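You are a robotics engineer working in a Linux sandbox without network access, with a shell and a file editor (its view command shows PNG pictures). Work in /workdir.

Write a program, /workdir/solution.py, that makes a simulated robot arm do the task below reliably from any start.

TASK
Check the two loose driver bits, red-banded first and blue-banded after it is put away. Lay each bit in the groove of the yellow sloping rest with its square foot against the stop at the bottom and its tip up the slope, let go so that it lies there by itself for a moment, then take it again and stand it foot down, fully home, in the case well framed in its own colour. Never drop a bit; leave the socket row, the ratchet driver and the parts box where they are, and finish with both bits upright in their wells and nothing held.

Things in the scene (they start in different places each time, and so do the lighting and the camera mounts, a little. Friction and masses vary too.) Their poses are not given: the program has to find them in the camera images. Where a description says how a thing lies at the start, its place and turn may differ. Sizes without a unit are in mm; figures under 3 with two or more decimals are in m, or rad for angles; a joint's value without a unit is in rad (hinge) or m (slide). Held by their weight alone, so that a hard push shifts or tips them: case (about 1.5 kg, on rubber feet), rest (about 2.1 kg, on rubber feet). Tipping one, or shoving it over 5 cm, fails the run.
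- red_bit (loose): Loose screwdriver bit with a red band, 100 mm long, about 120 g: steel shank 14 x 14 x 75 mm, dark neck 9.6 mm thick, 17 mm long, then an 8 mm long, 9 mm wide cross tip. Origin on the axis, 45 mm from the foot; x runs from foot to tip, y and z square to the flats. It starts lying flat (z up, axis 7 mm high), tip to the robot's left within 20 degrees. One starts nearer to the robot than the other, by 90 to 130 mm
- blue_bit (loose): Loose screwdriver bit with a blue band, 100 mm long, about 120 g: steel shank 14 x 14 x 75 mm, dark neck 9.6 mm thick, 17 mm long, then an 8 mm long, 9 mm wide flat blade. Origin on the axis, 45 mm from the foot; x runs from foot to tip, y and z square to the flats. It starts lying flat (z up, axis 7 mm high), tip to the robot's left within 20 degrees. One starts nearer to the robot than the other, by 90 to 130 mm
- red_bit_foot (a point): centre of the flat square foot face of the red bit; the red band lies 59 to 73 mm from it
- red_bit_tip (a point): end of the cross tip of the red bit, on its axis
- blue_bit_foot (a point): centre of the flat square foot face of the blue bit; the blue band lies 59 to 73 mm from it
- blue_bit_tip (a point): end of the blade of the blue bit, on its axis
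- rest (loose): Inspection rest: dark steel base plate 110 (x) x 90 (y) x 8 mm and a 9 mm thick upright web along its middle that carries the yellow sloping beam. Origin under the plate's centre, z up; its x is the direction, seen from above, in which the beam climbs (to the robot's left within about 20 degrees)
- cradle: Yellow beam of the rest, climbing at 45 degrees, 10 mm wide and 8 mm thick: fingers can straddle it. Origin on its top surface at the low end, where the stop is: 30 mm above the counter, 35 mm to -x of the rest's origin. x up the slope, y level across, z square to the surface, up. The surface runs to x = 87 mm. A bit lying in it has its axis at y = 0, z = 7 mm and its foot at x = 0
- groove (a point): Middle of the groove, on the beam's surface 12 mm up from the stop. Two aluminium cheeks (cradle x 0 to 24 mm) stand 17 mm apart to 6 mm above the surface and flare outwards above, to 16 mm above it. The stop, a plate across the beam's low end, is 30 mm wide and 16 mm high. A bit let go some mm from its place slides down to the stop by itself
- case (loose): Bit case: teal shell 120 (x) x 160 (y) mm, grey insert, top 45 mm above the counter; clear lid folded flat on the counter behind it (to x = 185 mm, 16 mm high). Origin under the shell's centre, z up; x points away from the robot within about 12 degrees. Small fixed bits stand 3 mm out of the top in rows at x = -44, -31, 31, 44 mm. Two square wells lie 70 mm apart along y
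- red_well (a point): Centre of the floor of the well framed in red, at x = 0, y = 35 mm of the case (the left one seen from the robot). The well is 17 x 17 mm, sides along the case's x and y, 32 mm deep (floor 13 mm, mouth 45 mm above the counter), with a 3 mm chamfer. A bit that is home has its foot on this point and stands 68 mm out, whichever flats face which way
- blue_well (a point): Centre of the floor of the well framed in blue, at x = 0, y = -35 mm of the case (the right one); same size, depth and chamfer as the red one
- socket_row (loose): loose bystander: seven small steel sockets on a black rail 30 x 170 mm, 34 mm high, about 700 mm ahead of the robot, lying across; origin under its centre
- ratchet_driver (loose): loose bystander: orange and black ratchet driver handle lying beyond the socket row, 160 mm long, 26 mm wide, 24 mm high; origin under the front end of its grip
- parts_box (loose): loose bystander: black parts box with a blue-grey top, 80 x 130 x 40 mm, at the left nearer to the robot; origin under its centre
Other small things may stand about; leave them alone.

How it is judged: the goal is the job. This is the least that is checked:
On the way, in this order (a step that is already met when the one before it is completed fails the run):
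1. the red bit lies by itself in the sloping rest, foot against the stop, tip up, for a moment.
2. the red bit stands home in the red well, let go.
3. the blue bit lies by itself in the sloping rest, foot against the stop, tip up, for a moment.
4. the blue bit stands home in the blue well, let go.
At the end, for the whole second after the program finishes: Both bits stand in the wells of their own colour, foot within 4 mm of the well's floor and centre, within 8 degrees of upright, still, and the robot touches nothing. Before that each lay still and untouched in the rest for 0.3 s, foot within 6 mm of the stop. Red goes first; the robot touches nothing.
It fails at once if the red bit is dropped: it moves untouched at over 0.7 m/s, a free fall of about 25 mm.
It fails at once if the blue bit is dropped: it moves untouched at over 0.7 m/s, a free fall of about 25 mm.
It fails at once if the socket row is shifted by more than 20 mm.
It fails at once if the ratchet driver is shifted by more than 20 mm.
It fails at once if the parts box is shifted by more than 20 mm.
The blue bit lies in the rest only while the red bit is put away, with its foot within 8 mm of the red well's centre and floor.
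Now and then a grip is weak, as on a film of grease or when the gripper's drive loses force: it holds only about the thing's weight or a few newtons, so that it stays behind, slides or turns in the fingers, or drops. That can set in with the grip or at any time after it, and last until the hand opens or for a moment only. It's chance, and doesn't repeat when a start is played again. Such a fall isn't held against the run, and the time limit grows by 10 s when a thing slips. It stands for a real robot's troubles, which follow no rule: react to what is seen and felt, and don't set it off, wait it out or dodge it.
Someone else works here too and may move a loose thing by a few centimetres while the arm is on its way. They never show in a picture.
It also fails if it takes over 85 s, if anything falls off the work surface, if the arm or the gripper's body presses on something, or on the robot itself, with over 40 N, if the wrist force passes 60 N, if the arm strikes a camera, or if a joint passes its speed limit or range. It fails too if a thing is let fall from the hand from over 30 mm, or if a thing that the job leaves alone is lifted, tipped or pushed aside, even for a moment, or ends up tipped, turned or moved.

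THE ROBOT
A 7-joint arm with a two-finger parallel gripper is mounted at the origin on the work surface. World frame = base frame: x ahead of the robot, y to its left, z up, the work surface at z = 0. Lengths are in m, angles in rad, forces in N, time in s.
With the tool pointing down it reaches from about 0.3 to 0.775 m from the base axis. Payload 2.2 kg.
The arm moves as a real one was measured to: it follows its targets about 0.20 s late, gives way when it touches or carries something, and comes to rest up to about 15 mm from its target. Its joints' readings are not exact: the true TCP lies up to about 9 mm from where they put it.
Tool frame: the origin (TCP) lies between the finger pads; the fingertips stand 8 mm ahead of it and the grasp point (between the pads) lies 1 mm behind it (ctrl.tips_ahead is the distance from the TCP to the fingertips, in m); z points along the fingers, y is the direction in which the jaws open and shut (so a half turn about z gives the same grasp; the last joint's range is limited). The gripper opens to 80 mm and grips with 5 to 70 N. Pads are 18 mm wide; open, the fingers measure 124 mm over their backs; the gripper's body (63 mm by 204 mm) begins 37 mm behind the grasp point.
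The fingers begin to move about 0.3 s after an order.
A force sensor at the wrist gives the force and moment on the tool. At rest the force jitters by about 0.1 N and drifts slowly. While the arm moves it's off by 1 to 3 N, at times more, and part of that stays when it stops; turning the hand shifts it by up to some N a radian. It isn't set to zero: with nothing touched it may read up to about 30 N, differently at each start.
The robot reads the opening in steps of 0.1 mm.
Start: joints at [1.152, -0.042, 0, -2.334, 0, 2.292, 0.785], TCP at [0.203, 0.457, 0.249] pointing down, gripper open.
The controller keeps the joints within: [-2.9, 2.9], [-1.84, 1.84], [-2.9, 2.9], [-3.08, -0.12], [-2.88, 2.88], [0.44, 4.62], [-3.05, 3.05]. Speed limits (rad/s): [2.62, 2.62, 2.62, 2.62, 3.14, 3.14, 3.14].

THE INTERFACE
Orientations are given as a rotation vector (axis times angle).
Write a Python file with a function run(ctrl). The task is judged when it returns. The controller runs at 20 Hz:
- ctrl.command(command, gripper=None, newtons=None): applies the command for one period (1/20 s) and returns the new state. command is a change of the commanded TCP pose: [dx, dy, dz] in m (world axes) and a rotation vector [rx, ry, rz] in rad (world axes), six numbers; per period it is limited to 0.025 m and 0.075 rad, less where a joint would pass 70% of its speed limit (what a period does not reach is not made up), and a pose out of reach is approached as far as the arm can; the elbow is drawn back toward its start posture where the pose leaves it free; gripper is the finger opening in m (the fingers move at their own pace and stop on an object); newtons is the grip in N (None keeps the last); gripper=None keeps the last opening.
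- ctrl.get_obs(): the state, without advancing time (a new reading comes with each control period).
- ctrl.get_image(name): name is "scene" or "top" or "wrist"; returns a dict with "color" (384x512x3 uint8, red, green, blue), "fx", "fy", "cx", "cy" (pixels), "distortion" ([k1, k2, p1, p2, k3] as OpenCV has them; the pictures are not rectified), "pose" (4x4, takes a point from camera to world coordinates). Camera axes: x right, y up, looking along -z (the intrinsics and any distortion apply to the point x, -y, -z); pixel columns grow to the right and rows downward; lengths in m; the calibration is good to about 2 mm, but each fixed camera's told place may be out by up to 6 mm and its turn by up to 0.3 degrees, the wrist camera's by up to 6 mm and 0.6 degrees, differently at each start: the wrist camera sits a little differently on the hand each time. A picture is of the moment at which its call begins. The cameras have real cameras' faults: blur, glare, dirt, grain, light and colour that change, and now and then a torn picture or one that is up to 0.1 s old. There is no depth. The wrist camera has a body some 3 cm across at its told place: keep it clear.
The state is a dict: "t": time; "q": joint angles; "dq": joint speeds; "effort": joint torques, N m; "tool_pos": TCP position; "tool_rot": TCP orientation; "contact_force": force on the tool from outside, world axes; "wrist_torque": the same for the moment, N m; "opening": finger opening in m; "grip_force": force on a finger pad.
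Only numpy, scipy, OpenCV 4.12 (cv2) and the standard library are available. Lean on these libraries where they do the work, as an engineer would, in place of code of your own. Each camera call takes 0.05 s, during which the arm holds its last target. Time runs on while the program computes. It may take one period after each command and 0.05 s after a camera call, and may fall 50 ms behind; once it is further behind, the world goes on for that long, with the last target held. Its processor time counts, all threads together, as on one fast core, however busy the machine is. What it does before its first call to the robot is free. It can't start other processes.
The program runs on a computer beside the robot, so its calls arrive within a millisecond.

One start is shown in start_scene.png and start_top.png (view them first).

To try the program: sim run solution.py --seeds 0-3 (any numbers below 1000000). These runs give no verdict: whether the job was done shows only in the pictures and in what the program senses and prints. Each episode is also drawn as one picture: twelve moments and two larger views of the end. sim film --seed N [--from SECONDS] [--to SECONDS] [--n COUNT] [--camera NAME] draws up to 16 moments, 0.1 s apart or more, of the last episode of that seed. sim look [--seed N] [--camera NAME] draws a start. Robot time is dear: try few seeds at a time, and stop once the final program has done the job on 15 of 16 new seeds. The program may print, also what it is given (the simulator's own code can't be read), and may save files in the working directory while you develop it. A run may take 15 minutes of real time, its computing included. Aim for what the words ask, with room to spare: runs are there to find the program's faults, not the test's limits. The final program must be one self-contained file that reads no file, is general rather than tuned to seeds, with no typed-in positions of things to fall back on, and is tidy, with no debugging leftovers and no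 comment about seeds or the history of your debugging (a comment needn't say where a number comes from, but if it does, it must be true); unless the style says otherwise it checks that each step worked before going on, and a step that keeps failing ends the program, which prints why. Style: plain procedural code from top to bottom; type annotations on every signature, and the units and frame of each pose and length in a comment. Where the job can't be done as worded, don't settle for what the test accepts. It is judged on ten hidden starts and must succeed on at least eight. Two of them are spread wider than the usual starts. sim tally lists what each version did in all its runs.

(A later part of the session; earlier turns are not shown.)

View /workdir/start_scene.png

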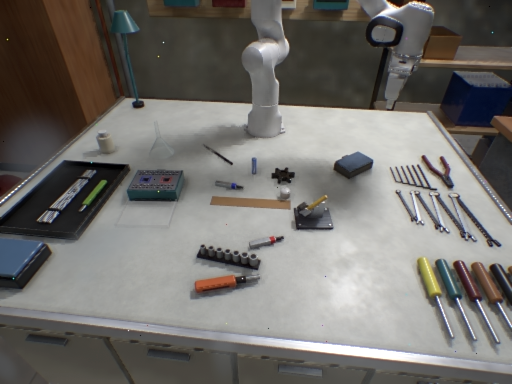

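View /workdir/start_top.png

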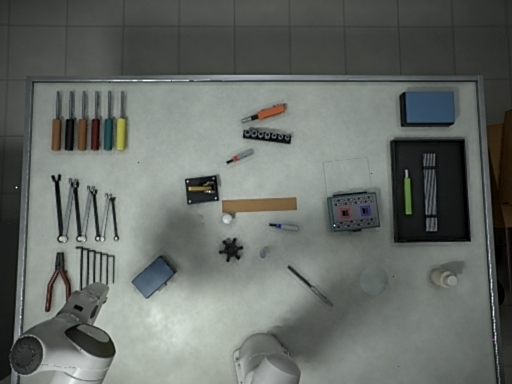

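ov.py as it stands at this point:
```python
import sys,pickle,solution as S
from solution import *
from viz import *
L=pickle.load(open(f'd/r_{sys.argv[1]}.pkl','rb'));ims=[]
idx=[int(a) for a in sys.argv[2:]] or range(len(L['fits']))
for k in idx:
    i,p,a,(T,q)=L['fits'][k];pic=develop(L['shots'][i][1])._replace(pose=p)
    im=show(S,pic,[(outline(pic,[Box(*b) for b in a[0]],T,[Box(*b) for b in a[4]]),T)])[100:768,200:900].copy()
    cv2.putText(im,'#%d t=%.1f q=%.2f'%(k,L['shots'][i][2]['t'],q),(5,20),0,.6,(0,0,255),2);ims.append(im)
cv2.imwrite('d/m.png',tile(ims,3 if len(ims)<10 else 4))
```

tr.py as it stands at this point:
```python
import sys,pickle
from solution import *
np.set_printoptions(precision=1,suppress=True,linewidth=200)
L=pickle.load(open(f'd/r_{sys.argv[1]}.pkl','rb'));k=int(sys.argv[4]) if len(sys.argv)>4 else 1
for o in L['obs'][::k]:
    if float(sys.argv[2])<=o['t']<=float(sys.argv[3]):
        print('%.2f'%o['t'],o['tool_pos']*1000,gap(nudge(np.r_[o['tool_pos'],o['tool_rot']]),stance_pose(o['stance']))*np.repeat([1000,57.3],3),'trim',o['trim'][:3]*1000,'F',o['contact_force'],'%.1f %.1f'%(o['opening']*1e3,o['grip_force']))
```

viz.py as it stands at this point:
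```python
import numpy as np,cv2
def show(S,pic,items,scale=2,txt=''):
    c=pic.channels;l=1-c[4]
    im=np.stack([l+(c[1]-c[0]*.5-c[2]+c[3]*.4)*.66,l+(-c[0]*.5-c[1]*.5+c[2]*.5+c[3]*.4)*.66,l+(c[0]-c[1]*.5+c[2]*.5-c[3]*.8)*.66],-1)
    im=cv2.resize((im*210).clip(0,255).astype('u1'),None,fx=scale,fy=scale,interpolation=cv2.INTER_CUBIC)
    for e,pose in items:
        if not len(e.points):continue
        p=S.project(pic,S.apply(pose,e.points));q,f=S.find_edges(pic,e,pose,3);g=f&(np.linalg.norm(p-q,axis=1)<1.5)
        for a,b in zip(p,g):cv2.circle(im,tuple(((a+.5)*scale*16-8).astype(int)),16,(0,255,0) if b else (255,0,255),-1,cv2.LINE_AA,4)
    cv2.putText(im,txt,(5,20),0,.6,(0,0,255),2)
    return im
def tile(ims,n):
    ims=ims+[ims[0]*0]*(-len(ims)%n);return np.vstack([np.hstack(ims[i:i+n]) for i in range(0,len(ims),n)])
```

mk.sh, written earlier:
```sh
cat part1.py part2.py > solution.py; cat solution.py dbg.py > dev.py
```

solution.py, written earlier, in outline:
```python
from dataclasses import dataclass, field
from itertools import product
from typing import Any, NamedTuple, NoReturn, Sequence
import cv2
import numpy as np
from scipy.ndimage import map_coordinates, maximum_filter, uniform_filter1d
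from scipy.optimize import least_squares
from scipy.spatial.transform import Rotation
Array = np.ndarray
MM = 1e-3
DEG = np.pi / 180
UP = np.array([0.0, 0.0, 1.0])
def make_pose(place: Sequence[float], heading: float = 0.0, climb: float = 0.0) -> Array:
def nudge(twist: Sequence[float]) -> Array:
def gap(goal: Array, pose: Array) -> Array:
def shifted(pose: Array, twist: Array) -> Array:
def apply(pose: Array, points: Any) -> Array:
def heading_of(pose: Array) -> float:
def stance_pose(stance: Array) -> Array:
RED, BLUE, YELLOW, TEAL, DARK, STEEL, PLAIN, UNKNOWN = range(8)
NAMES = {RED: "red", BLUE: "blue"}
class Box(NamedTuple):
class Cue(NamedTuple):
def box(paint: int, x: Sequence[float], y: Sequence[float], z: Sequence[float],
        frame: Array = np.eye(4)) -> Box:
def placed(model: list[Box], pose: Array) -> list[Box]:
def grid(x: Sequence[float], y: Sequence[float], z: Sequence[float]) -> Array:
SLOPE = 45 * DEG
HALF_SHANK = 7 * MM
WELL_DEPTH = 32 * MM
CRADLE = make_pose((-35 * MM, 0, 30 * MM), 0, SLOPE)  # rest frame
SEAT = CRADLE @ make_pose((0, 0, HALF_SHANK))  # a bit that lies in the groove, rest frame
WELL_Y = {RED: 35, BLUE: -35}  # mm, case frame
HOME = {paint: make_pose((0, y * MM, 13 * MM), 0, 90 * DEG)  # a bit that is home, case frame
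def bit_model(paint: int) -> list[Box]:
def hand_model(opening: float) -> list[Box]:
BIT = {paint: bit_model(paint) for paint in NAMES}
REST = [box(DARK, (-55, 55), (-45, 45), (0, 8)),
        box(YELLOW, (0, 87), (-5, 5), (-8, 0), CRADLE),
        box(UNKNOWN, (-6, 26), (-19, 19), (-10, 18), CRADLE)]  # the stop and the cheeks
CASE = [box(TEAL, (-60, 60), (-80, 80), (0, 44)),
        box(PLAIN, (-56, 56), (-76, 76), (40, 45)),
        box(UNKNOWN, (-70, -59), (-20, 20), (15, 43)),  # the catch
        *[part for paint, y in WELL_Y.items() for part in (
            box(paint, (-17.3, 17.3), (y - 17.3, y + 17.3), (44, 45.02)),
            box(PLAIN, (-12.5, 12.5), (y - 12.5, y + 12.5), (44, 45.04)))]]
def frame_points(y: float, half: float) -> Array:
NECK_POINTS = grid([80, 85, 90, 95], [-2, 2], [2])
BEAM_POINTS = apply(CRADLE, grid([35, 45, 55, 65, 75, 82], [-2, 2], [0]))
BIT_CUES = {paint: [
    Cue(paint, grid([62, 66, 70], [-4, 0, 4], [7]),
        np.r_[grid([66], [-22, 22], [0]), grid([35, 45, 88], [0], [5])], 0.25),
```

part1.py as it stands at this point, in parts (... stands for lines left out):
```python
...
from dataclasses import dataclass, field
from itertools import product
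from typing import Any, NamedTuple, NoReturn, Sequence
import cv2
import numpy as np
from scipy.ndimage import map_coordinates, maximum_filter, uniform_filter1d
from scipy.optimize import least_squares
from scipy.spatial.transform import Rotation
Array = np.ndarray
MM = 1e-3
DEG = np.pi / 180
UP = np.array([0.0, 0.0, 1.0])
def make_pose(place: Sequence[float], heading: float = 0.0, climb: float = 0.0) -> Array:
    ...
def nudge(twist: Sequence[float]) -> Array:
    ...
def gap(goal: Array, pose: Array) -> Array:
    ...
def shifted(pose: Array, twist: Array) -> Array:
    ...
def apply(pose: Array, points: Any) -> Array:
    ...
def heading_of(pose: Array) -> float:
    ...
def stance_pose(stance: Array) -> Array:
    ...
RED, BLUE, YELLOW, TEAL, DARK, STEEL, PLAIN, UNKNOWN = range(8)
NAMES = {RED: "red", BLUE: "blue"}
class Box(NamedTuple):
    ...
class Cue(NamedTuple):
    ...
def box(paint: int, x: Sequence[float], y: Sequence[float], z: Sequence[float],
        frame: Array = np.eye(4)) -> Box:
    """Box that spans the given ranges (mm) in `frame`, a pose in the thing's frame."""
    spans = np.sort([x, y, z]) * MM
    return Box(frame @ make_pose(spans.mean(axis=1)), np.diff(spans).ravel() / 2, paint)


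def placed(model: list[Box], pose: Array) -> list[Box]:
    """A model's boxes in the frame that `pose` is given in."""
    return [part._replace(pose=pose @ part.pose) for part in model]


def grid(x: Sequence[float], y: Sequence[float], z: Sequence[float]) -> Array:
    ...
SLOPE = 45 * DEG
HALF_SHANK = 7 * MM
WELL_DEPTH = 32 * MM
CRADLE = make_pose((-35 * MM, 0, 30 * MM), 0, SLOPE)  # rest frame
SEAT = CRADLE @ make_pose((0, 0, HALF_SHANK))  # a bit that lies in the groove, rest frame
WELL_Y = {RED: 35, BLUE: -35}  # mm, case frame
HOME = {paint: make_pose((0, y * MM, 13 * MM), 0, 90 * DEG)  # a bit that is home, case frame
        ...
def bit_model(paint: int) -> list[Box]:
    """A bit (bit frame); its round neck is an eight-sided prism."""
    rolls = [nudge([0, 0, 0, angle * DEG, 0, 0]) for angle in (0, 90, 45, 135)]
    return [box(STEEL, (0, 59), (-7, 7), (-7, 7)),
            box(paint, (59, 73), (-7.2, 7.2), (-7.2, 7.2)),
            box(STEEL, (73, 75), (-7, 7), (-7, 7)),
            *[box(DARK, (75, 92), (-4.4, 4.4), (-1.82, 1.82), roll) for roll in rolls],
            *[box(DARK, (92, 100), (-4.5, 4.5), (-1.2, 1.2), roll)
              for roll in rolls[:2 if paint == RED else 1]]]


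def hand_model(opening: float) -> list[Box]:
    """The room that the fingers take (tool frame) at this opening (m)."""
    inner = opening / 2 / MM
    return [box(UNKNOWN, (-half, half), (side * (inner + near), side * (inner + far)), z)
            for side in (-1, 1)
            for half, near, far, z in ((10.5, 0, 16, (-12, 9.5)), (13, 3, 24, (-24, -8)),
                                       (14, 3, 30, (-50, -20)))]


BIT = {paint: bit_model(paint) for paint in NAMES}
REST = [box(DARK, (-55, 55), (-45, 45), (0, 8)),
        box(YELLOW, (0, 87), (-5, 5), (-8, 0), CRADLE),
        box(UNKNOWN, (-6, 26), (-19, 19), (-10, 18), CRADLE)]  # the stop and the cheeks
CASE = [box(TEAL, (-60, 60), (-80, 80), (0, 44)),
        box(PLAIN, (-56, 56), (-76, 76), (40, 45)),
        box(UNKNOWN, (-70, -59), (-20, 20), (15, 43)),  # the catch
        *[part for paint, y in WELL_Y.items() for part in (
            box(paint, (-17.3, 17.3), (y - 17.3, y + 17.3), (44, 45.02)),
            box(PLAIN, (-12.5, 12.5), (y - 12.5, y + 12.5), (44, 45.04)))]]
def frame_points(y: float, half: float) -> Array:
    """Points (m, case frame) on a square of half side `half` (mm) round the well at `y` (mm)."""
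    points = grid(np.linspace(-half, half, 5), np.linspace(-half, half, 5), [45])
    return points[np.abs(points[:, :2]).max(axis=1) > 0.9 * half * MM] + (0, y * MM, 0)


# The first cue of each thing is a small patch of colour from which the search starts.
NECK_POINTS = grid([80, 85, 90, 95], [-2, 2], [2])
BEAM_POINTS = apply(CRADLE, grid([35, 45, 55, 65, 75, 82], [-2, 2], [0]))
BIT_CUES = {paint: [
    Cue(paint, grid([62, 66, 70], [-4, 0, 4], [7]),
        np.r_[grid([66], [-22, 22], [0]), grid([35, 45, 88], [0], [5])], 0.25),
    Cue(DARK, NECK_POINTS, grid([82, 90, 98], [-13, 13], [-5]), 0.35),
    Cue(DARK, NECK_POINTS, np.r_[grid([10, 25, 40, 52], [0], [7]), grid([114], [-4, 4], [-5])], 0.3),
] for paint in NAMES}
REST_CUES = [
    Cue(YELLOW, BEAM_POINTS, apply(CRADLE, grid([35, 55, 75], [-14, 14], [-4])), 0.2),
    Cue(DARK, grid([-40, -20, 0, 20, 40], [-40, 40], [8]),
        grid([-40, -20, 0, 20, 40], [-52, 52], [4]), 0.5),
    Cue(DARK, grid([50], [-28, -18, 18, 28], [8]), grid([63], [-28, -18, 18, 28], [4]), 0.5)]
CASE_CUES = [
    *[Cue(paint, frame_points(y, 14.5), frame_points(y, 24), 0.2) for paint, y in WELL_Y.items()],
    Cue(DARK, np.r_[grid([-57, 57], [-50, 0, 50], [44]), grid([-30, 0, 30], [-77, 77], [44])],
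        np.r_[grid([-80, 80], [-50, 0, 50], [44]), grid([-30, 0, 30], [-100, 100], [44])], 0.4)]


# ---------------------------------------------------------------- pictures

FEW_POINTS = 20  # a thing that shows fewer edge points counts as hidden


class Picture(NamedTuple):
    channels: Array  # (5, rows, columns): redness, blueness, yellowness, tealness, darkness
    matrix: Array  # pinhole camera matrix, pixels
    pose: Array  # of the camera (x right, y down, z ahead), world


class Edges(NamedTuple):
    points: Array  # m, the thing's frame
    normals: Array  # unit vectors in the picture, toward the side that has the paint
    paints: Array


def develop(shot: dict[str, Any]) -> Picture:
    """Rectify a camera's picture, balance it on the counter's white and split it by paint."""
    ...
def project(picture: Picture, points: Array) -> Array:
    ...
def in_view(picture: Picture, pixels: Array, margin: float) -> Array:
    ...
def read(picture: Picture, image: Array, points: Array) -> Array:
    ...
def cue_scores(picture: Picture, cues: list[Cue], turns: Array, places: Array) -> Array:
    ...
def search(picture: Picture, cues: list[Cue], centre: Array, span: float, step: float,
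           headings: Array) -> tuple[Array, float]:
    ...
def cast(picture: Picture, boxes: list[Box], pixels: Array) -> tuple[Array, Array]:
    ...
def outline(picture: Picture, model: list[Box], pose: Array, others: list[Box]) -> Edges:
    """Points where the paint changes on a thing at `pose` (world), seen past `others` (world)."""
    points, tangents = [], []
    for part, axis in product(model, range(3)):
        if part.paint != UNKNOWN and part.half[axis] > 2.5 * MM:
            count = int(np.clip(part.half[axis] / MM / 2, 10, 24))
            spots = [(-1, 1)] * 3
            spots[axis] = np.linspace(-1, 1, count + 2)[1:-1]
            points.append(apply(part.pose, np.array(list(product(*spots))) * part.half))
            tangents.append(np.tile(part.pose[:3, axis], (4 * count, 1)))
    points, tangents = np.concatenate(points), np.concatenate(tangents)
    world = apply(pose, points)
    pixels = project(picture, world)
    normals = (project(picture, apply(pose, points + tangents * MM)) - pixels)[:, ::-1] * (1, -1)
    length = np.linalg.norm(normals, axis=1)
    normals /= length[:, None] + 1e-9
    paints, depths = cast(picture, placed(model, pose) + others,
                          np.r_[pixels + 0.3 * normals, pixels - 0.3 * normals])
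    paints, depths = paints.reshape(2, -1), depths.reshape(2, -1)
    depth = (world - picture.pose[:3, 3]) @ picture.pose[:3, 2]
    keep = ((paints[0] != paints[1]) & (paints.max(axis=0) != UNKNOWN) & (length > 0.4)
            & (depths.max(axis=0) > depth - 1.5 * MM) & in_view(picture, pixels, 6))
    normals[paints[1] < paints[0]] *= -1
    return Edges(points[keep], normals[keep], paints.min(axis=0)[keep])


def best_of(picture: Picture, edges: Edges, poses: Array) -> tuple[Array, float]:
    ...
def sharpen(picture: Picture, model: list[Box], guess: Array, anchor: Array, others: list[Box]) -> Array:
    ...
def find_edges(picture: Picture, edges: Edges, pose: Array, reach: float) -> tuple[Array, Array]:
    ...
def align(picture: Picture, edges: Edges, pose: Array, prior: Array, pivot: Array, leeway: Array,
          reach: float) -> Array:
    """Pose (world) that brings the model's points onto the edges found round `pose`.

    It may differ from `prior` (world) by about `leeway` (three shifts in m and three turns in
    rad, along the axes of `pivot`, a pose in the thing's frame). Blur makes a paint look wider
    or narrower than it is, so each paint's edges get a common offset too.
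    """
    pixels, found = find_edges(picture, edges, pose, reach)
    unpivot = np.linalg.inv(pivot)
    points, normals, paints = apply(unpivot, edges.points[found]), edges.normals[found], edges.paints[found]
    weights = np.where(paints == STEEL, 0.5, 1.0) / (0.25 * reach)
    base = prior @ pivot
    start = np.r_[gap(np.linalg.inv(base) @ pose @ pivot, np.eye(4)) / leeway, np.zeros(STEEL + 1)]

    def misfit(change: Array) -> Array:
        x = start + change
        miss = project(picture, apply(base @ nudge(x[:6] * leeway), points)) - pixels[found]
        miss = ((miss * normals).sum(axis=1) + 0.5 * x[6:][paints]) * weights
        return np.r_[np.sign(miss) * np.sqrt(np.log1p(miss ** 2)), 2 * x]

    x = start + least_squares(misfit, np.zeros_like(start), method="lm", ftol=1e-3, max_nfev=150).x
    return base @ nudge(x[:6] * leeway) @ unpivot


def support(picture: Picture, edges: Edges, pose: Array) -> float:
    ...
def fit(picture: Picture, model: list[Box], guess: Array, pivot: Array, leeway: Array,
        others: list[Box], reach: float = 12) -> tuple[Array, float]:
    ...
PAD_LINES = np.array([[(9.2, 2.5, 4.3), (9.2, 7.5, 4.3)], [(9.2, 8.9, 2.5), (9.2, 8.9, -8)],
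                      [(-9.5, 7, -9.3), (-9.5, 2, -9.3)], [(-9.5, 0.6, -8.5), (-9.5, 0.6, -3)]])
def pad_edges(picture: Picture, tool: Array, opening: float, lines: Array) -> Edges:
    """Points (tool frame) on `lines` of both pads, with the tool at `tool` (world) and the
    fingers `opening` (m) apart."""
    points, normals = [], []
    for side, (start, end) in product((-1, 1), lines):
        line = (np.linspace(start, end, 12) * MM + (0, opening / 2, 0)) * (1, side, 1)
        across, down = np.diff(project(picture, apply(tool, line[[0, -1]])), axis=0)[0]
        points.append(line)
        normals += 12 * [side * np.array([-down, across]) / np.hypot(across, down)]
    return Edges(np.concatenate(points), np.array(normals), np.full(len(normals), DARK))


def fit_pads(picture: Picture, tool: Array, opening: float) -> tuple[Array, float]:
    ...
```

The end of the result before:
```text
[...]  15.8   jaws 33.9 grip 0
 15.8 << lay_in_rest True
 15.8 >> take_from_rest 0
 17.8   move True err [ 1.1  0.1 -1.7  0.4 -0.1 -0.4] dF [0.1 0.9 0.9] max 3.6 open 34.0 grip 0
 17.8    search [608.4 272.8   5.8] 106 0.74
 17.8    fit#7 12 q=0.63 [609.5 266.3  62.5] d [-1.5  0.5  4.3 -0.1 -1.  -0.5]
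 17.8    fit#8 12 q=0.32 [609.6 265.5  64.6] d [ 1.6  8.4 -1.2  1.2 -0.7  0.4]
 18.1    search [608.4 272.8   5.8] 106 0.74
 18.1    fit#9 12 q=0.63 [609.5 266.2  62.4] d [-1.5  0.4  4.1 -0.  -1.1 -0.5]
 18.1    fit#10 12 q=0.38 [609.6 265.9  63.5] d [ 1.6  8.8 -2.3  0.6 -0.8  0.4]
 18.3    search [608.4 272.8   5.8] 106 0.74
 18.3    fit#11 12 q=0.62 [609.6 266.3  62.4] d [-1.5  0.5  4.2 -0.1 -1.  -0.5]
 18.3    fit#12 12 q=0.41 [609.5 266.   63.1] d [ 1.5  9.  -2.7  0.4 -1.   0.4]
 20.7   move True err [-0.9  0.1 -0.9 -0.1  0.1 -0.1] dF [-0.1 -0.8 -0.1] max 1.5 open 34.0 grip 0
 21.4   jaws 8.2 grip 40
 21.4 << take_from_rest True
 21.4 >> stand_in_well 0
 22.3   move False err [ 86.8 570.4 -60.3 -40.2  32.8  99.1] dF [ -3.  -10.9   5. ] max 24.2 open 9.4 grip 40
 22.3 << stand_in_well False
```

```bash
cd /workdir; python3 ov.py 18409264 2 4 6 7 8; python3 tr.py 18409264 12.6 15.9 2; sim film --seed 1 --from 13 --to 22.5 --n 12 --camera wrist
```

View /workdir/d/m.png

```text
12.84 [605.7 216.6 120. ] [-0.6 -2.1  2.8 -0.1 -0.2 -0. ] trim [-0.9  0.1  5.5] F [ 2.1 -8.9 -6.2] 13.8 39.9
12.94 [605.7 216.7 119.8] [-2.8 -6.   8.5 -0.1 -0.1 -0.1] trim [-0.9  0.2  5.4] F [ 2.2 -9.  -5.8] 13.8 39.9
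13.04 [605.8 218.  117.9] [-4.9 -9.9 14.5 -0.2 -0.1 -0. ] trim [-0.9  0.4  5.3] F [ 1.6 -9.4 -5.2] 13.8 39.9
13.14 [606.5 221.4 113.3] [ -5.9 -12.1  17.9  -0.2   0.    0.1] trim [-0.7  0.6  5. ] F [ 2.1 -8.3 -5.1] 13.8 39.9
13.24 [607.9 227.1 106. ] [ -4.8 -10.5  16.3  -0.3   0.    0.2] trim [-0.6  0.8  4.6] F [ 3.3 -8.7 -6.1] 13.8 39.9
13.34 [609.1 233.8  97.4] [-2.9 -6.8 11.6 -0.2  0.   0.2] trim [-0.4  0.9  4.4] F [ 3.2 -9.2 -7.1] 13.8 39.9
13.44 [609.5 239.   89.4] [-1.8 -4.1  7.1 -0.1  0.1  0.2] trim [-0.2  0.8  4.3] F [ 1.2 -9.4 -7.1] 13.8 39.9
13.54 [609.7 241.7  83.5] [-1.  -3.4  4.4 -0.1  0.2  0.1] trim [-0.1  0.7  4.5] F [ 1.8 -8.8 -6.7] 13.8 39.9
13.64 [610. 243.  80.] [-0.4 -3.5  3.5 -0.1  0.3 -0. ] trim [0.1 0.5 4.7] F [ 2.3 -9.  -7.1] 13.8 39.9
13.74 [610.5 243.4  79.3] [ 0.3 -4.   4.4 -0.1  0.2 -0.1] trim [0.2 0.5 4.9] F [  1.6 -11.7  -3.9] 13.8 39.9
13.84 [610.9 243.3  79.3] [ 0.9 -4.5  5.4 -0.1  0.2 -0.1] trim [0.1 0.7 4.9] F [  1.7 -10.5  -4.6] 13.8 39.9
13.94 [610.9 243.5  79.2] [ 0.9 -4.4  5.4 -0.1  0.1 -0.1] trim [0.1 0.9 4.7] F [  1.3 -11.3  -3.4] 13.8 39.9
14.04 [610.9 243.6  79.1] [ 0.9 -4.3  5.3 -0.1  0.1 -0.2] trim [0.  1.3 4.3] F [  1.2 -11.7  -2.7] 13.8 39.9
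14.14 [610.9 243.6  79. ] [ 0.9 -4.3  5.2 -0.1  0.1 -0.2] trim [-0.   1.7  3.9] F [  0.9 -11.8  -2.4] 13.8 39.9
14.24 [610.9 243.7  79. ] [ 0.9 -4.2  5.2 -0.1  0.1 -0.2] trim [-0.1  2.   3.4] F [  0.9 -12.   -2. ] 13.8 39.9
14.34 [610.9 243.8  78.9] [ 0.9 -4.2  5.1 -0.1  0.1 -0.2] trim [-0.2  2.5  2.9] F [  0.7 -12.3  -1.6] 13.8 39.9
14.44 [610.9 243.8  78.9] [ 0.9 -4.1  5.1 -0.1  0.1 -0.1] trim [-0.3  2.9  2.4] F [  0.5 -12.5  -1.7] 13.8 39.9
14.54 [610.9 243.9  78.8] [ 0.9 -4.1  5.1 -0.1  0.1 -0.1] trim [-0.4  3.3  1.9] F [  0.6 -12.7  -1. ] 13.8 40.0
14.64 [610.9 243.9  78.8] [ 0.9 -4.   5.  -0.1  0.1 -0.1] trim [-0.5  3.7  1.4] F [  0.5 -12.8  -0.8] 13.8 40.0
14.74 [610.9 244.   78.8] [ 0.9 -4.   5.  -0.1  0.1 -0.1] trim [-0.6  4.1  0.9] F [  0.3 -13.3  -0.3] 13.8 40.0
14.84 [610.9 244.   78.7] [-0.   0.  -0.  -0.   0.1  0. ] trim [-0.6  4.1  0.9] F [  0.4 -13.3  -0.2] 13.8 40.0
14.94 [611.1 243.7  79. ] [ 0.2 -0.3  0.2 -0.   0.1 -0. ] trim [-0.6  4.1  0.9] F [  0.9 -11.9  -2.3] 13.8 39.9
15.04 [611.2 243.7  79. ] [ 0.2 -0.3  0.2 -0.   0.1 -0. ] trim [-0.6  4.1  0.9] F [  1.1 -11.8  -2.1] 13.8 39.9
15.14 [611.2 243.7  79. ] [ 0.2 -0.3  0.2 -0.   0.1 -0. ] trim [-0.6  4.1  0.9] F [  1.1 -11.9  -2.2] 13.8 39.9
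15.24 [611.2 243.7  79. ] [ 0.2 -0.3  0.2 -0.   0.1 -0. ] trim [-0.6  4.2  0.9] F [  1.1 -11.7  -2.2] 13.8 39.9
15.34 [611.2 243.7  79. ] [ 0.2 -0.3  0.2 -0.   0.1 -0. ] trim [-0.7  4.2  0.9] F [  1.1 -11.8  -2.3] 13.8 39.9
15.44 [611.2 243.7  79. ] [ 0.2 -0.3  0.2 -0.   0.1 -0. ] trim [-0.7  4.2  0.8] F [  1.1 -11.9  -2.1] 13.8 39.9
15.54 [610.9 244.2  79. ] [-0.   0.2  0.2 -0.   0.1  0. ] trim [-0.7  4.2  0.8] F [ 1.8 -9.  -5.1] 19.8 0.0
15.64 [610.7 244.9  79.1] [-0.3  0.9  0.4 -0.   0.1  0.1] trim [-0.7  4.2  0.8] F [ 1.6 -9.1 -5.2] 29.4 0.0
15.74 [610.6 245.1  79.1] [-0.3  1.1  0.4 -0.   0.1  0.1] trim [-0.7  4.1  0.7] F [ 1.8 -8.9 -5.2] 33.5 0.0
15.84 [610.6 245.1  79.1] [-0.3  1.1  0.4 -0.   0.1  0.1] trim [-0.6  4.   0.7] F [ 1.9 -9.2 -5.1] 33.9 0.0
picture: /workdir/pics/part_0_1.png
```

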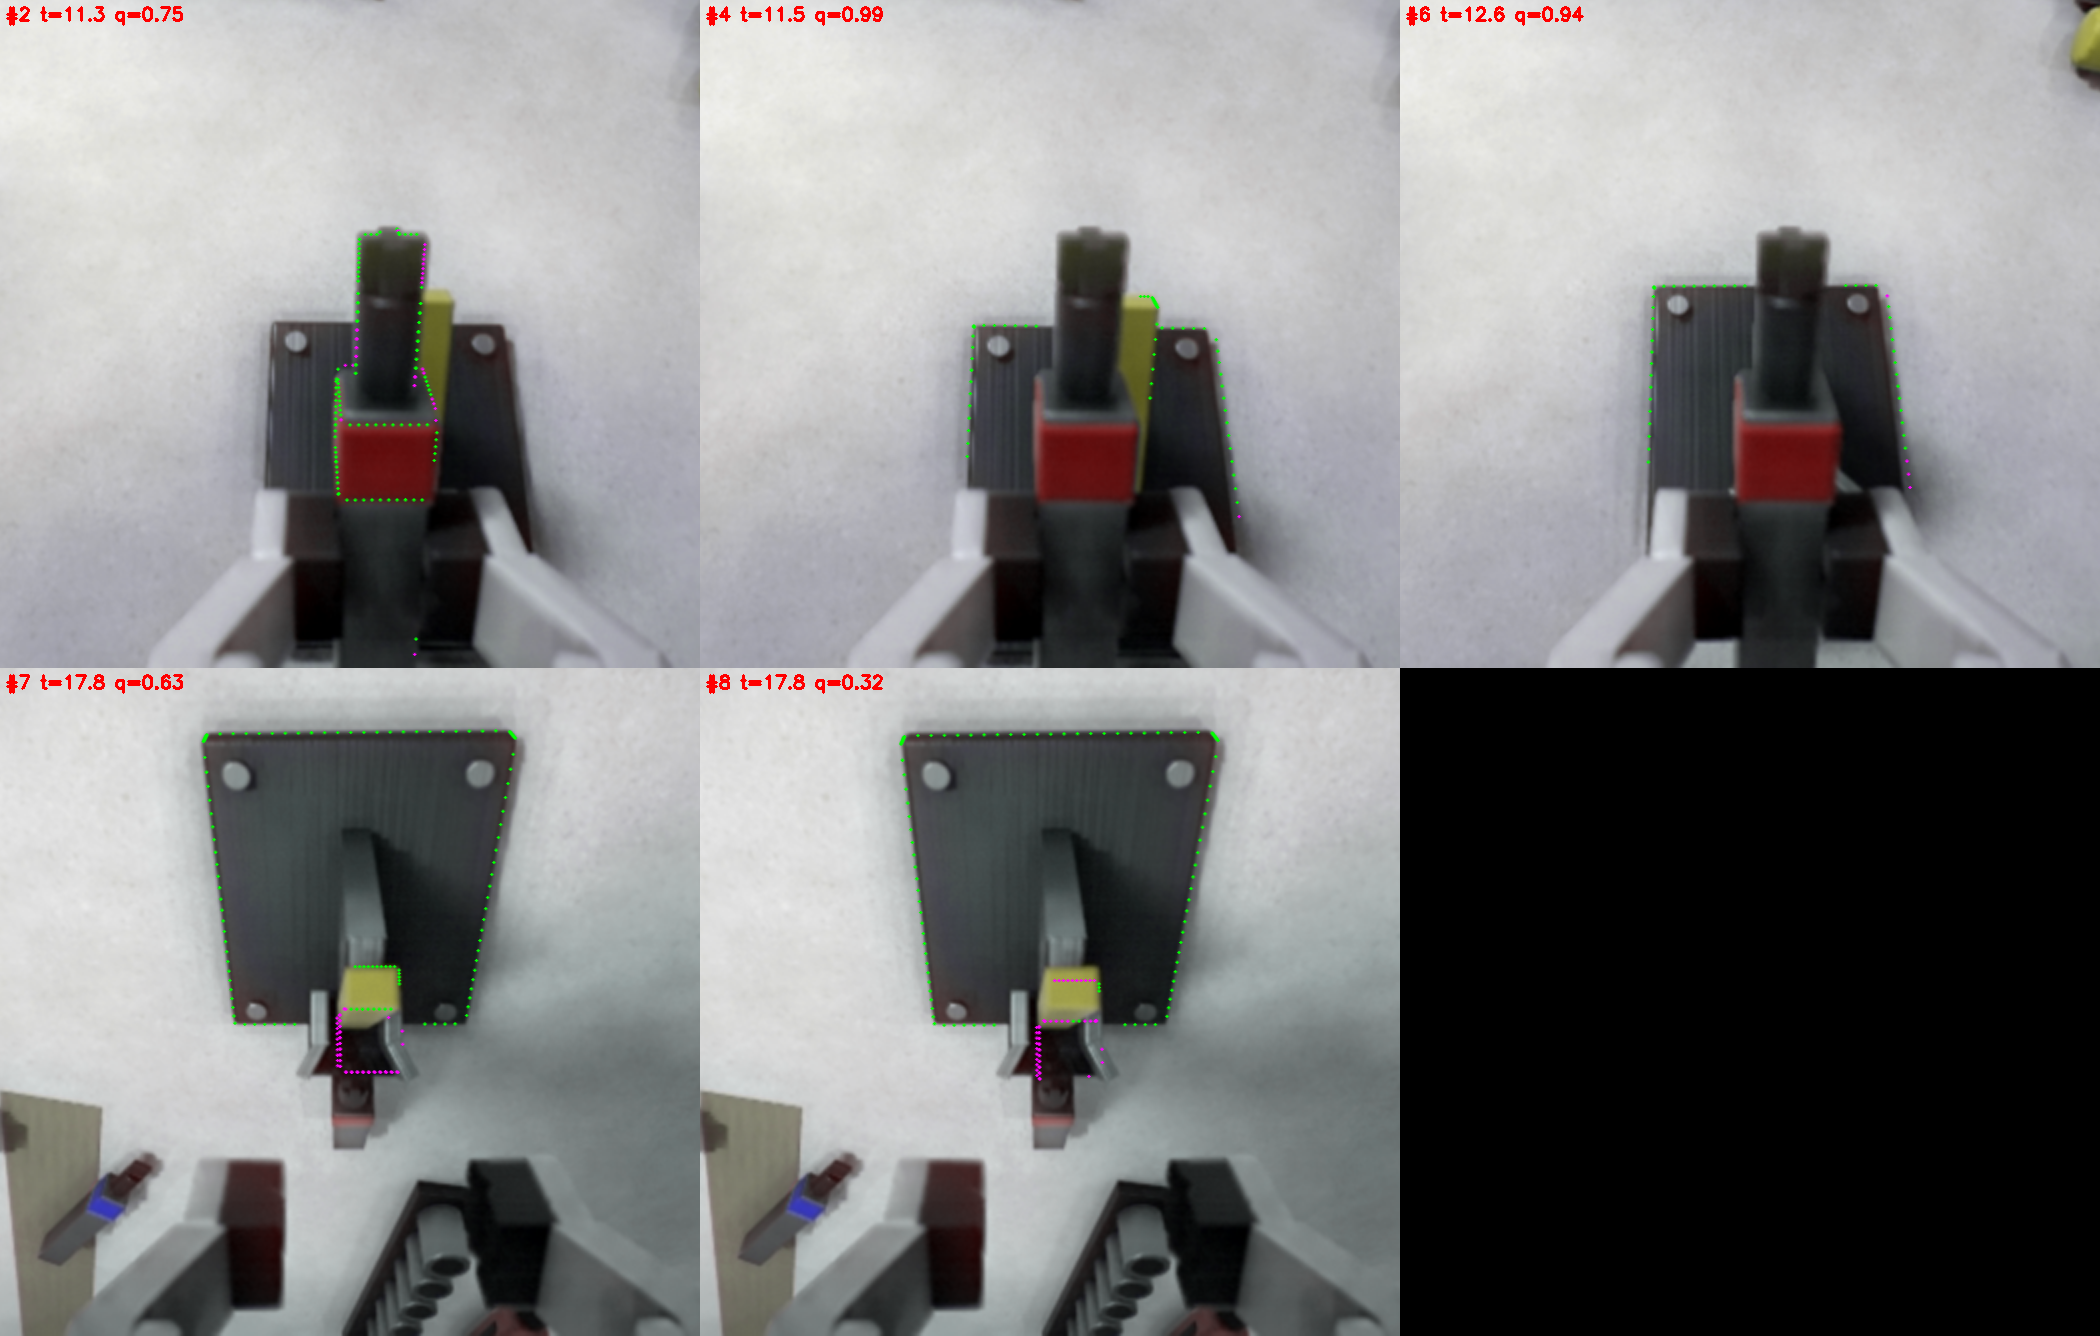

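```bash
cd /workdir; sim film --seed 1 --from 14.9 --to 16.8 --n 6 --camera wrist; sim film --seed 1 --from 14.9 --to 16.8 --n 4 --camera scene; ls pics | grep part
```

View /workdir/pics/part_0_1.png

```text
picture: /workdir/pics/part_1_1.png
picture: /workdir/pics/part_2_1.png
part_0_1.png
part_1_1.png
part_2_1.png
```

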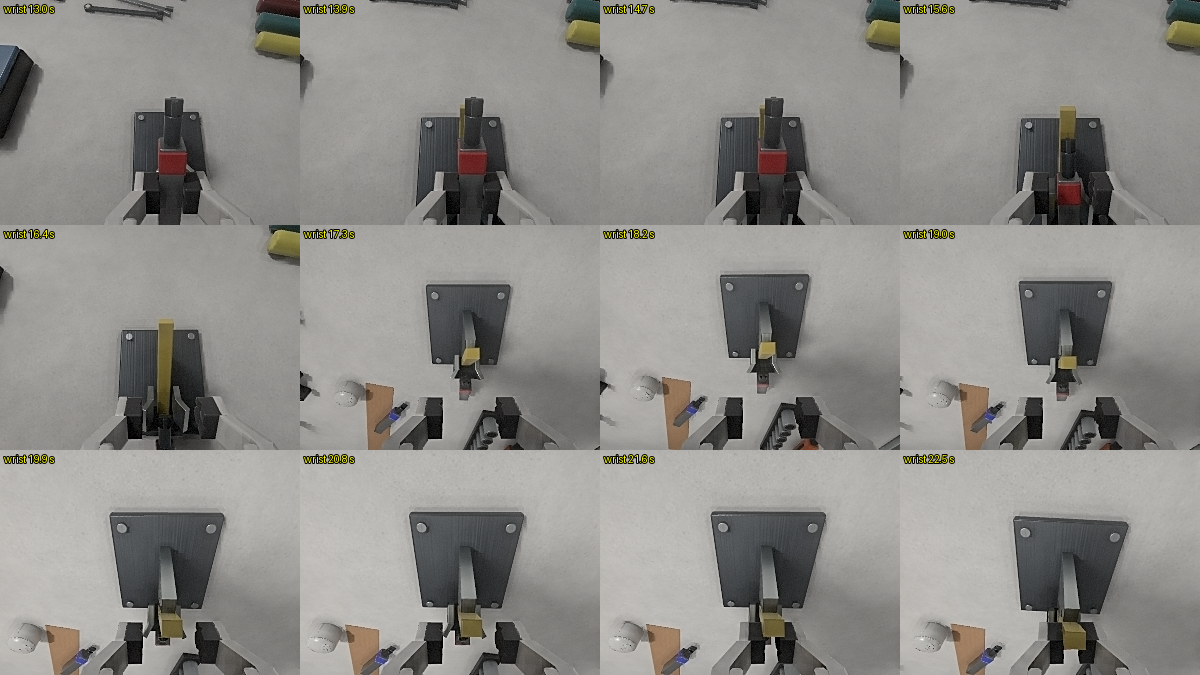

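```bash
cd /workdir; cat > an8.py <<'E'
import pickle,glob,solution as S
from solution import *
from viz import *
np.set_printoptions(precision=1,suppress=True,linewidth=200)
tl=lambda o:nudge(np.r_[o['tool_pos'],o['tool_rot']])
l,s=pickle.load(open('d/p1.pkl','rb'));L=pickle.load(open('d/r_18409264.pkl','rb'))
def mnt(im,o):
    p=develop(im);seen,q=fit_pads(p,tl(o),o['opening']);return np.linalg.inv(p.pose)@tl(o)@np.linalg.inv(seen)@p.pose
V=[(im,o,mnt(*s[0]),make_pose((.44,-.21,.002),73*DEG)) for im,o in s[6:9]]
V+=[(im,o,L['mount'],make_pose((.608,.262,.004),102*DEG)) for n,im,o in L['shots'] if 11.3<o['t']<11.5 or 15.5<o['t']<17.9]
ims=[]
for im,o,m,g in V:
    p=develop(im);p=p._replace(pose=p.pose@m);oth=placed(hand_model(o['opening']),tl(o))
    for lee in (STANDING,):
        T,q=fit(p,REST,g,make_pose((0,0,.04)),lee,oth,20);T,q=fit(p,REST,make_pose(T[:3,3],heading_of(T)),make_pose((0,0,.04)),lee,oth,10)
        print(o['t'],(T@CRADLE)[:3,3]*1e3,Rotation.from_matrix(T[:3,:3]).as_euler('ZYX')/DEG,q)
    c=project(p,apply(T,(0,0,.04))).astype(int);y=min(c[1]-95,384-190)
    ims.append(show(S,p,[(outline(p,REST,T,oth),T)],4)[y*4:y*4+760,c[0]*4-320:c[0]*4+320])
cv2.imwrite('d/m.png',tile(ims,3))
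E
python3 an8.py
```

View /workdir/d/m.png

```text
11.65 [ 432.6 -245.2   31.9] [72.9  0.6 -0.5] 1.0
13.6 [ 425.1 -248.4   37.6] [72.9  2.  -0.3] 0.9705882352941176
14.95 [ 428.3 -246.2   31.3] [72.9  1.5  0.2] 0.9859154929577465
11.325 [615.4 224.7  37.1] [104.6   1.7  -1.1] 0.7224791859389454
15.8917 [615.5 226.4  36.9] [104.5   1.8  -1. ] 1.0
17.8417 [619.1 232.5  32.9] [105.    0.3  -1.1] 1.0
```

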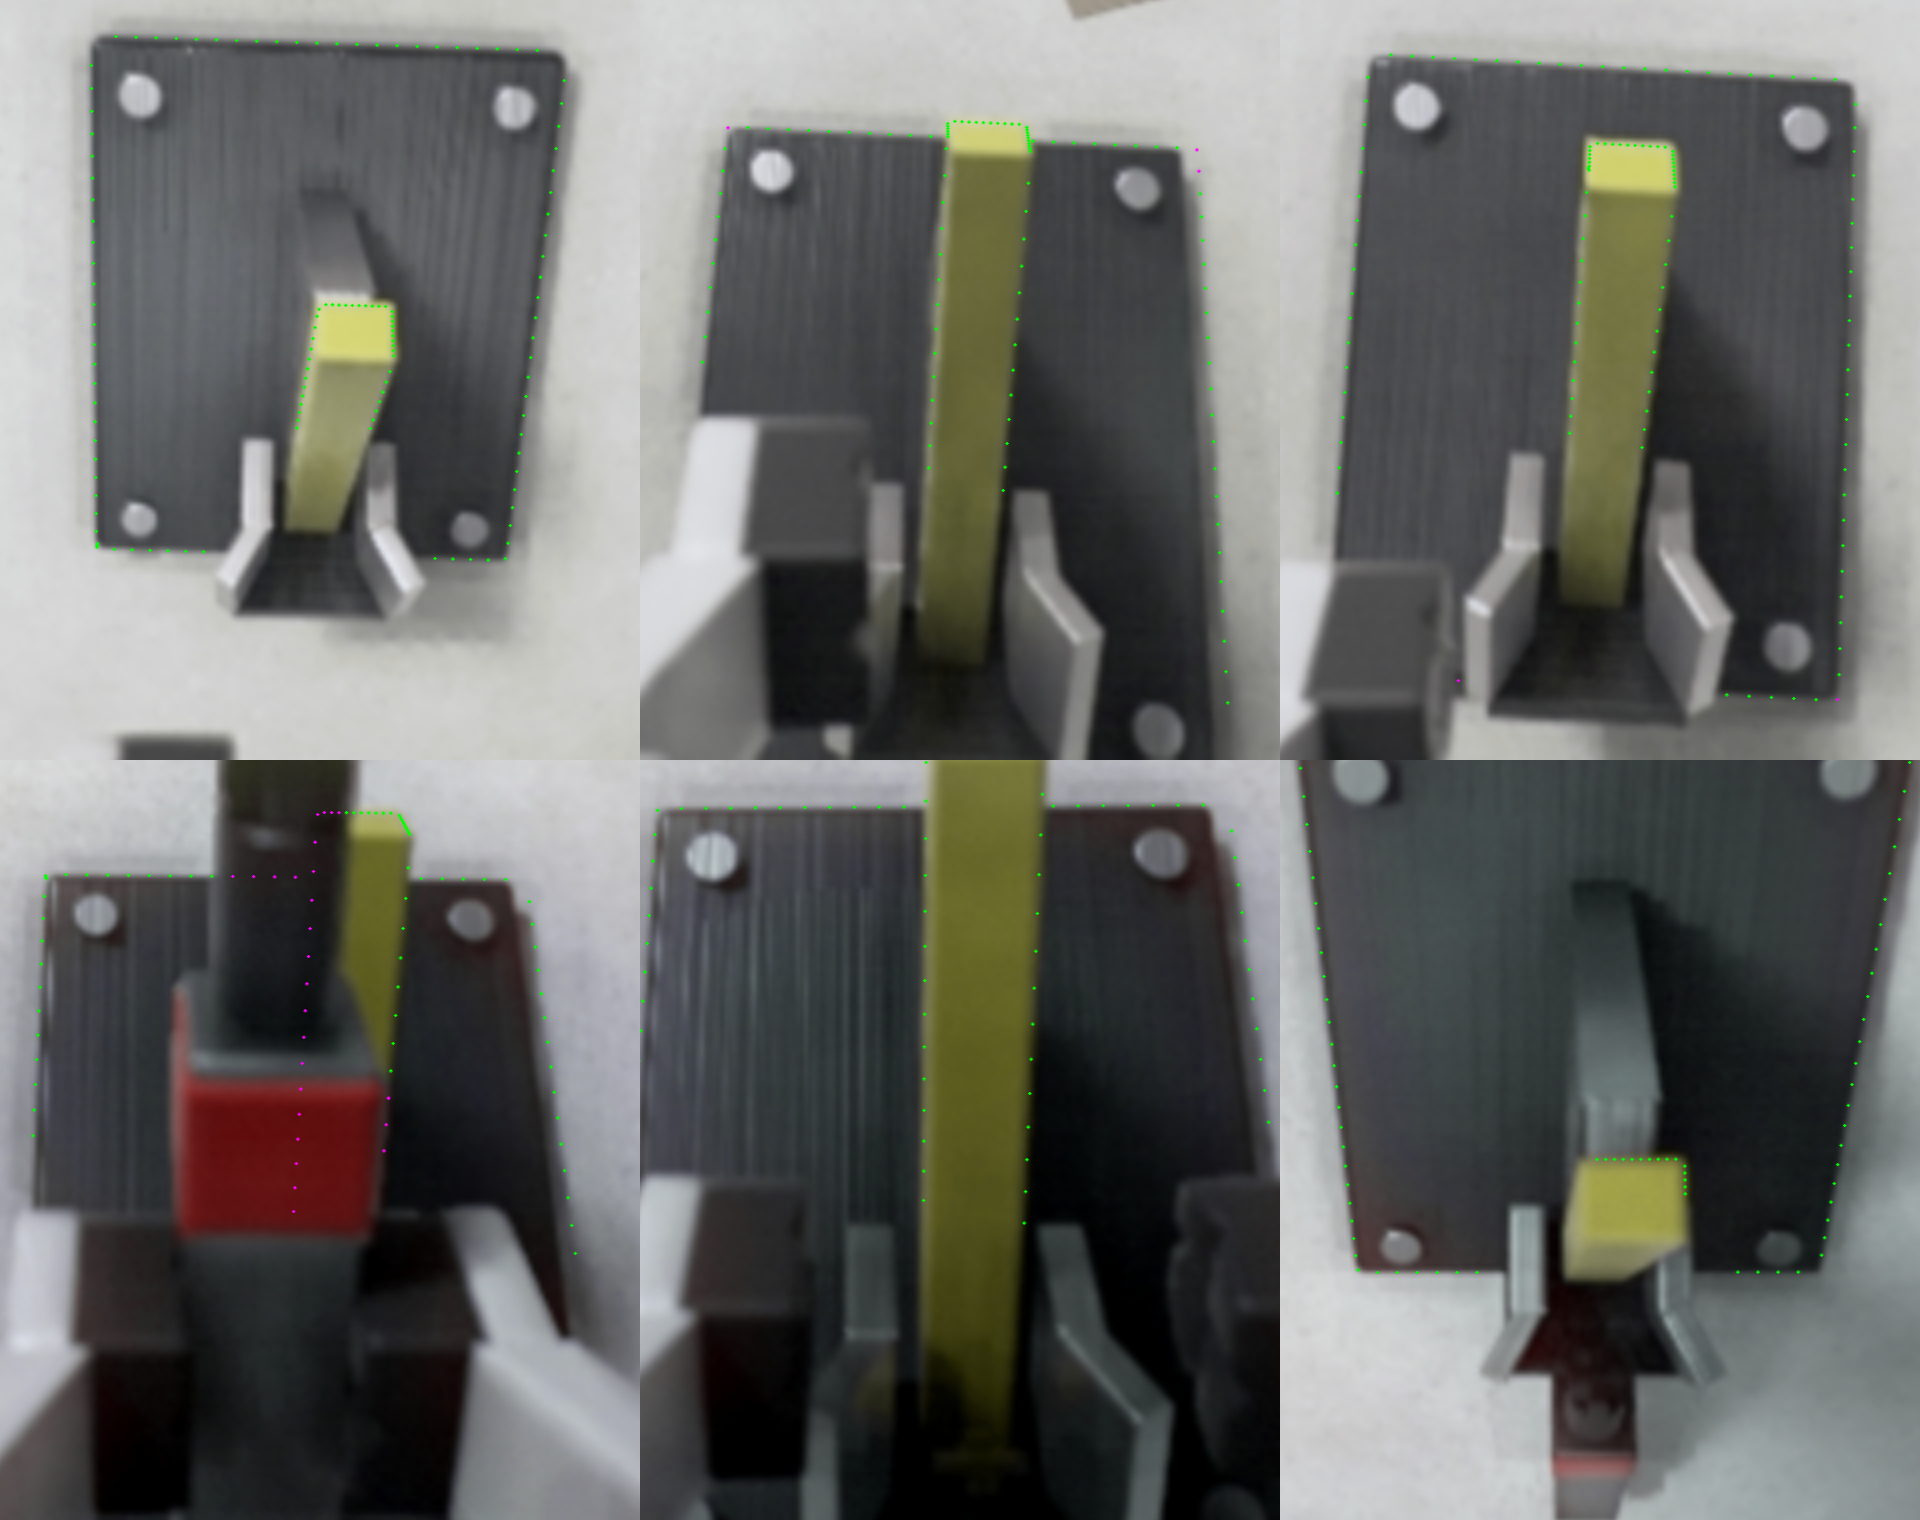

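```bash
cd /workdir; python3 - <<'E'
s=open('part1.py').read()
s=s.replace('''def placed(''','''def rod(paint: int, x: Sequence[float], radius: float, frame: Array = np.eye(4)) -> list[Box]:
    """A round part, as an eight-sided prism along the x axis of `frame`; sizes in mm."""
    return [box(paint, x, (-radius, radius), (-0.414 * radius, 0.414 * radius),
                frame @ nudge([0, 0, 0, roll * DEG, 0, 0])) for roll in (0, 45, 90, 135)]


def placed(''')
a=s.index('    """A bit (bit frame); its');b=s.index("def hand_model")
s=s[:a]+'''    """A bit (bit frame)."""
    cross = [box(DARK, (92, 100), (-1.2, 1.2), (-4.5, 4.5))] if paint == RED else []
    return [box(STEEL, (0, 59), (-7, 7), (-7, 7)), box(paint, (59, 73), (-7.2, 7.2), (-7.2, 7.2)),
            box(STEEL, (73, 75), (-7, 7), (-7, 7)), *rod(DARK, (75, 92), 4.4),
            box(DARK, (92, 100), (-4.5, 4.5), (-1.2, 1.2)), *cross]


'''+s[b:]
s=s.replace('''CRADLE)]  # the stop and the cheeks''','''CRADLE),  # the stop and the cheeks
        *[part for place in grid([-46, 46], [-36, 36], [0])  # the bolts' heads
          for part in rod(STEEL, (9, 10), 3.9, make_pose(place, 0, 90 * DEG))]]''')
s=s.replace('''    paints: Array


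def develop''','''    paints: Array
    trust: Array  # 1, or less where a shadow on the counter could pass for the edge


def develop''')
s=s.replace("part.half[axis] > 2.5 * MM:","part.half[axis] > 1.3 * MM:").replace("count = int(np.clip(part.half[axis] / MM / 2, 10, 24))","count = 2 if part.half[axis] < 2.5 * MM else int(np.clip(part.half[axis] / MM / 2, 10, 24))")
s=s.replace("    return Edges(points[keep], normals[keep], paints.min(axis=0)[keep])","""    trust = np.where((paints.min(axis=0) >= DARK) & (paints.max(axis=0) == PLAIN), 0.45, 1.0)
    return Edges(points[keep], normals[keep], paints.min(axis=0)[keep], trust[keep])""")
s=s.replace("np.full(len(normals), DARK))","np.full(len(normals), DARK), np.ones(len(normals)))")
s=s.replace("weights = np.where(paints == STEEL, 0.5, 1.0) / (0.25 * reach)","trust = edges.trust[found]")
s=s.replace("+ 0.5 * x[6:][paints]) * weights","+ 0.5 * x[6:][paints]) / (0.25 * reach)").replace("np.r_[np.sign(miss) * np.sqrt","np.r_[trust * np.sign(miss) * np.sqrt")
open('part1.py','w').write(s)
E
sh mk.sh; cat > ba.py <<'E'
import pickle,glob,sys,solution as S
from solution import *
from multiprocessing import Pool
np.set_printoptions(precision=2,suppress=True,linewidth=200)
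tl=lambda o:nudge(np.r_[o['tool_pos'],o['tool_rot']])
def mnt(im,o):
    p=develop(im);seen,q=fit_pads(p,tl(o),o['opening']);return np.linalg.inv(p.pose)@tl(o)@np.linalg.inv(seen)@p.pose
l,s=pickle.load(open('d/p1.pkl','rb'));L=pickle.load(open('d/r_18409264.pkl','rb'))
if sys.argv[1]=='rest':
    V=[(im,o,mnt(*s[0]),make_pose((.44,-.21,.002),73*DEG)) for im,o in s[6:9]]
    V+=[(im,o,L['mount'],make_pose((.608,.262,.004),102*DEG)) for n,im,o in L['shots'] if 15.5<o['t']<17.9]
    P=dict(bx=46,by=36,bz=10,br=3.9,L=87,T=8,W=5,z0=0,px=55,py=45)
    def model(P): return [box(DARK,(-P['px'],P['px']),(-P['py'],P['py']),(P['z0'],8)),box(YELLOW,(0,P['L']),(-P['W'],P['W']),(-P['T'],0),CRADLE),REST[2],*[b for pl in grid([-P['bx'],P['bx']],[-P['by'],P['by']],[0]) for b in rod(STEEL,(P['bz']-1,P['bz']),P['br'],make_pose(pl,0,90*DEG))]]
    free='bx by bz br L T z0'.split()
else:
    V=[(s[i][0],s[i][1],mnt(*s[0]),make_pose((.521,.309,0),4.7*DEG)) for i in (1,2,3)]
    for f in glob.glob('d/c_*'):
        sh,_=pickle.load(open(f,'rb'));m=mnt(*sh[0][2:]);V+=[(im,o,m,make_pose(T[:3,3]+[0,0,.003],heading_of(T))) for k,T,im,o in sh if k=='case'][:4]
    P=dict(sz=44,s0=0,ix=56,iy=76,fo=17.3,fi=12.5,sx=60,sy=80)
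    def model(P): return [box(TEAL,(-P['sx'],P['sx']),(-P['sy'],P['sy']),(P['s0'],P['sz'])),box(PLAIN,(-P['ix'],P['ix']),(-P['iy'],P['iy']),(30,45)),CASE[2],*[b for p,y in WELL_Y.items() for b in (box(p,(-P['fo'],P['fo']),(y-P['fo'],y+P['fo']),(44,45.02)),box(PLAIN,(-P['fi'],P['fi']),(y-P['fi'],y+P['fi']),(44,45.04)))]]
    free='sz s0 ix iy fo fi'.split()
piv=make_pose((0,0,.04));W=[]
for im,o,m,g in V:
    p=develop(im);p=p._replace(pose=p.pose@m);oth=placed(hand_model(o['opening']),tl(o));W.append((p,oth,fit(p,model(P),g,piv,STANDING,oth,16)[0]))
def cost(P,v=False):
    c=0
    for p,oth,g in W:
        M=model(P);T,q=fit(p,M,make_pose(g[:3,3],heading_of(g)),piv,STANDING,oth,8);e=outline(p,M,T,oth);px,f=find_edges(p,e,T,3)
        r=((px-project(p,apply(T,e.points)))*e.normals).sum(1)
        for k in set(e.paints):r[e.paints==k]-=np.clip(np.median(r[e.paints==k]),-.3,.3)
        a=Rotation.from_matrix(T[:3,:3]).as_euler('ZYX')/DEG;c+=np.average(np.log1p((np.where(f,r,2)/.5)**2),weights=e.trust**2)+.01*(a[1:]**2).sum()
        if v:print((T@piv)[:3,3]*1e3,a,q)
    return c/len(W)
print(cost(P,1))
with Pool(4) as pool:
  for st in (1,1,.5,.25):
    for k in free:
        c=[dict(P,**{k:P[k]+d*st*(.4 if k in('br','fo','fi') else 1)}) for d in (-2,-1,0,1,2)];r=pool.map(cost,c);P=c[np.argmin(r)]
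    print(P,min(r))
cost(P,1)
E
export OMP_NUM_THREADS=1; time python3 ba.py rest; python3 ba.py case
```

```text
[ 442.73 -212.33   40.54] [72.81  0.96 -0.51] 1.0
[ 436.31 -212.03   36.41] [73.09  1.91  0.84] 0.9871794871794871
[ 438.65 -212.62   38.6 ] [72.83  1.82  0.34] 0.9968152866242037
[606.07 263.38  38.59] [104.94   1.91  -0.02] 1.0
[609.89 266.05  43.09] [105.09   0.78  -1.06] 1.0
0.4206682822361179
{'bx': 46, 'by': 36, 'bz': 9, 'br': 3.0999999999999996, 'L': 89, 'T': 8, 'W': 5, 'z0': 0, 'px': 55, 'py': 45} 0.19652588540976623
{'bx': 44, 'by': 34, 'bz': 7, 'br': 2.3, 'L': 91, 'T': 8, 'W': 5, 'z0': 0, 'px': 55, 'py': 45} 0.17593732886519683
{'bx': 43.0, 'by': 33.0, 'bz': 6.0, 'br': 1.9, 'L': 90.5, 'T': 8.0, 'W': 5, 'z0': -0.5, 'px': 55, 'py': 45} 0.17494159808760706
{'bx': 42.5, 'by': 32.5, 'bz': 5.5, 'br': 1.7, 'L': 90.75, 'T': 8.0, 'W': 5, 'z0': -0.25, 'px': 55, 'py': 45} 0.17425668047397308
[ 442.5  -211.85   42.47] [72.95 -0.18 -0.71] 1.0
[ 435.09 -215.48   42.51] [72.7  -0.15 -0.14] 0.89
[ 438.22 -213.86   40.21] [72.98 -0.24  0.06] 1.0
[606.53 260.65  39.42] [105.19  -0.36  -0.2 ] 0.9776960784313725
[609.58 266.4   43.26] [105.11   0.14  -1.25] 1.0
[523.57 310.84  43.56] [ 4.61 -0.65 -0.4 ] 1.0
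[519.7  305.51  41.21] [ 5.03  0.49 -1.74] 0.9691358024691359
[518.83 305.7   38.29] [ 4.8   0.01 -1.43] 0.9819121447028425
[523.25 311.28  44.05] [ 4.69  0.11 -0.35] 1.0
[524.36 312.25  44.75] [ 4.59 -2.28 -0.23] 0.926524064171123
[520.8  312.51  43.57] [ 4.66 -0.98  0.43] 0.7424145299145299
[521.72 312.33  45.14] [ 4.79 -0.01 -0.36] 0.8824080867367735
[625.05 184.36  44.42] [-10.89   0.35  -0.68] 0.9907407407407406
[624.87 184.72  45.46] [-10.84  -3.34   0.1 ] 0.9251336898395722
[622.26 186.09  43.51] [-10.63  -1.44  -0.39] 0.7875530785562632
[623.31 185.75  45.36] [-10.79   0.13  -0.53] 0.8491869918699188
0.7659874511881619
{'sz': 46, 's0': 2, 'ix': 54, 'iy': 74, 'fo': 16.5, 'fi': 11.7, 'sx': 60, 'sy': 80} 0.5720969313380054
{'sz': 46, 's0': 4, 'ix': 52, 'iy': 72, 'fo': 15.7, 'fi': 10.899999999999999, 'sx': 60, 'sy': 80} 0.5579104510994017
{'sz': 45.5, 's0': 4.0, 'ix': 51.0, 'iy': 71.0, 'fo': 15.299999999999999, 'fi': 10.499999999999998, 'sx': 60, 'sy': 80} 0.5556733150097821
{'sz': 45.75, 's0': 3.75, 'ix': 50.5, 'iy': 70.5, 'fo': 15.1, 'fi': 10.299999999999999, 'sx': 60, 'sy': 80} 0.553748723046014
[523.59 310.94  41.92] [ 4.6  -0.69 -0.52] 1.0
[519.49 305.31  38.05] [ 4.92  0.22 -0.11] 1.0
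[518.82 304.79  37.12] [ 4.99  0.33 -0.62] 0.9180327868852459
[523.3  311.55  41.87] [ 4.66 -0.45 -0.66] 1.0
[524.81 312.14  42.23] [ 4.59 -1.36  0.56] 0.8505747126436781
[520.73 312.78  41.15] [ 4.56 -1.01 -0.12] 0.5312500000000001
[522.29 312.51  41.55] [ 4.75 -0.11 -0.28] 0.9545454545454545
[625.21 184.3   41.93] [-10.81  -0.6   -0.54] 1.0
[625.18 184.66  41.04] [-10.83  -0.11   0.01] 0.795698924731183
[622.89 185.75  41.82] [-10.71  -1.69   0.01] 0.5520833333333335
[624.16 185.62  41.91] [-10.75  -0.04  -0.32] 0.8235294117647058

real	0m22.986s
user	1m2.824s
sys	0m0.657s
```

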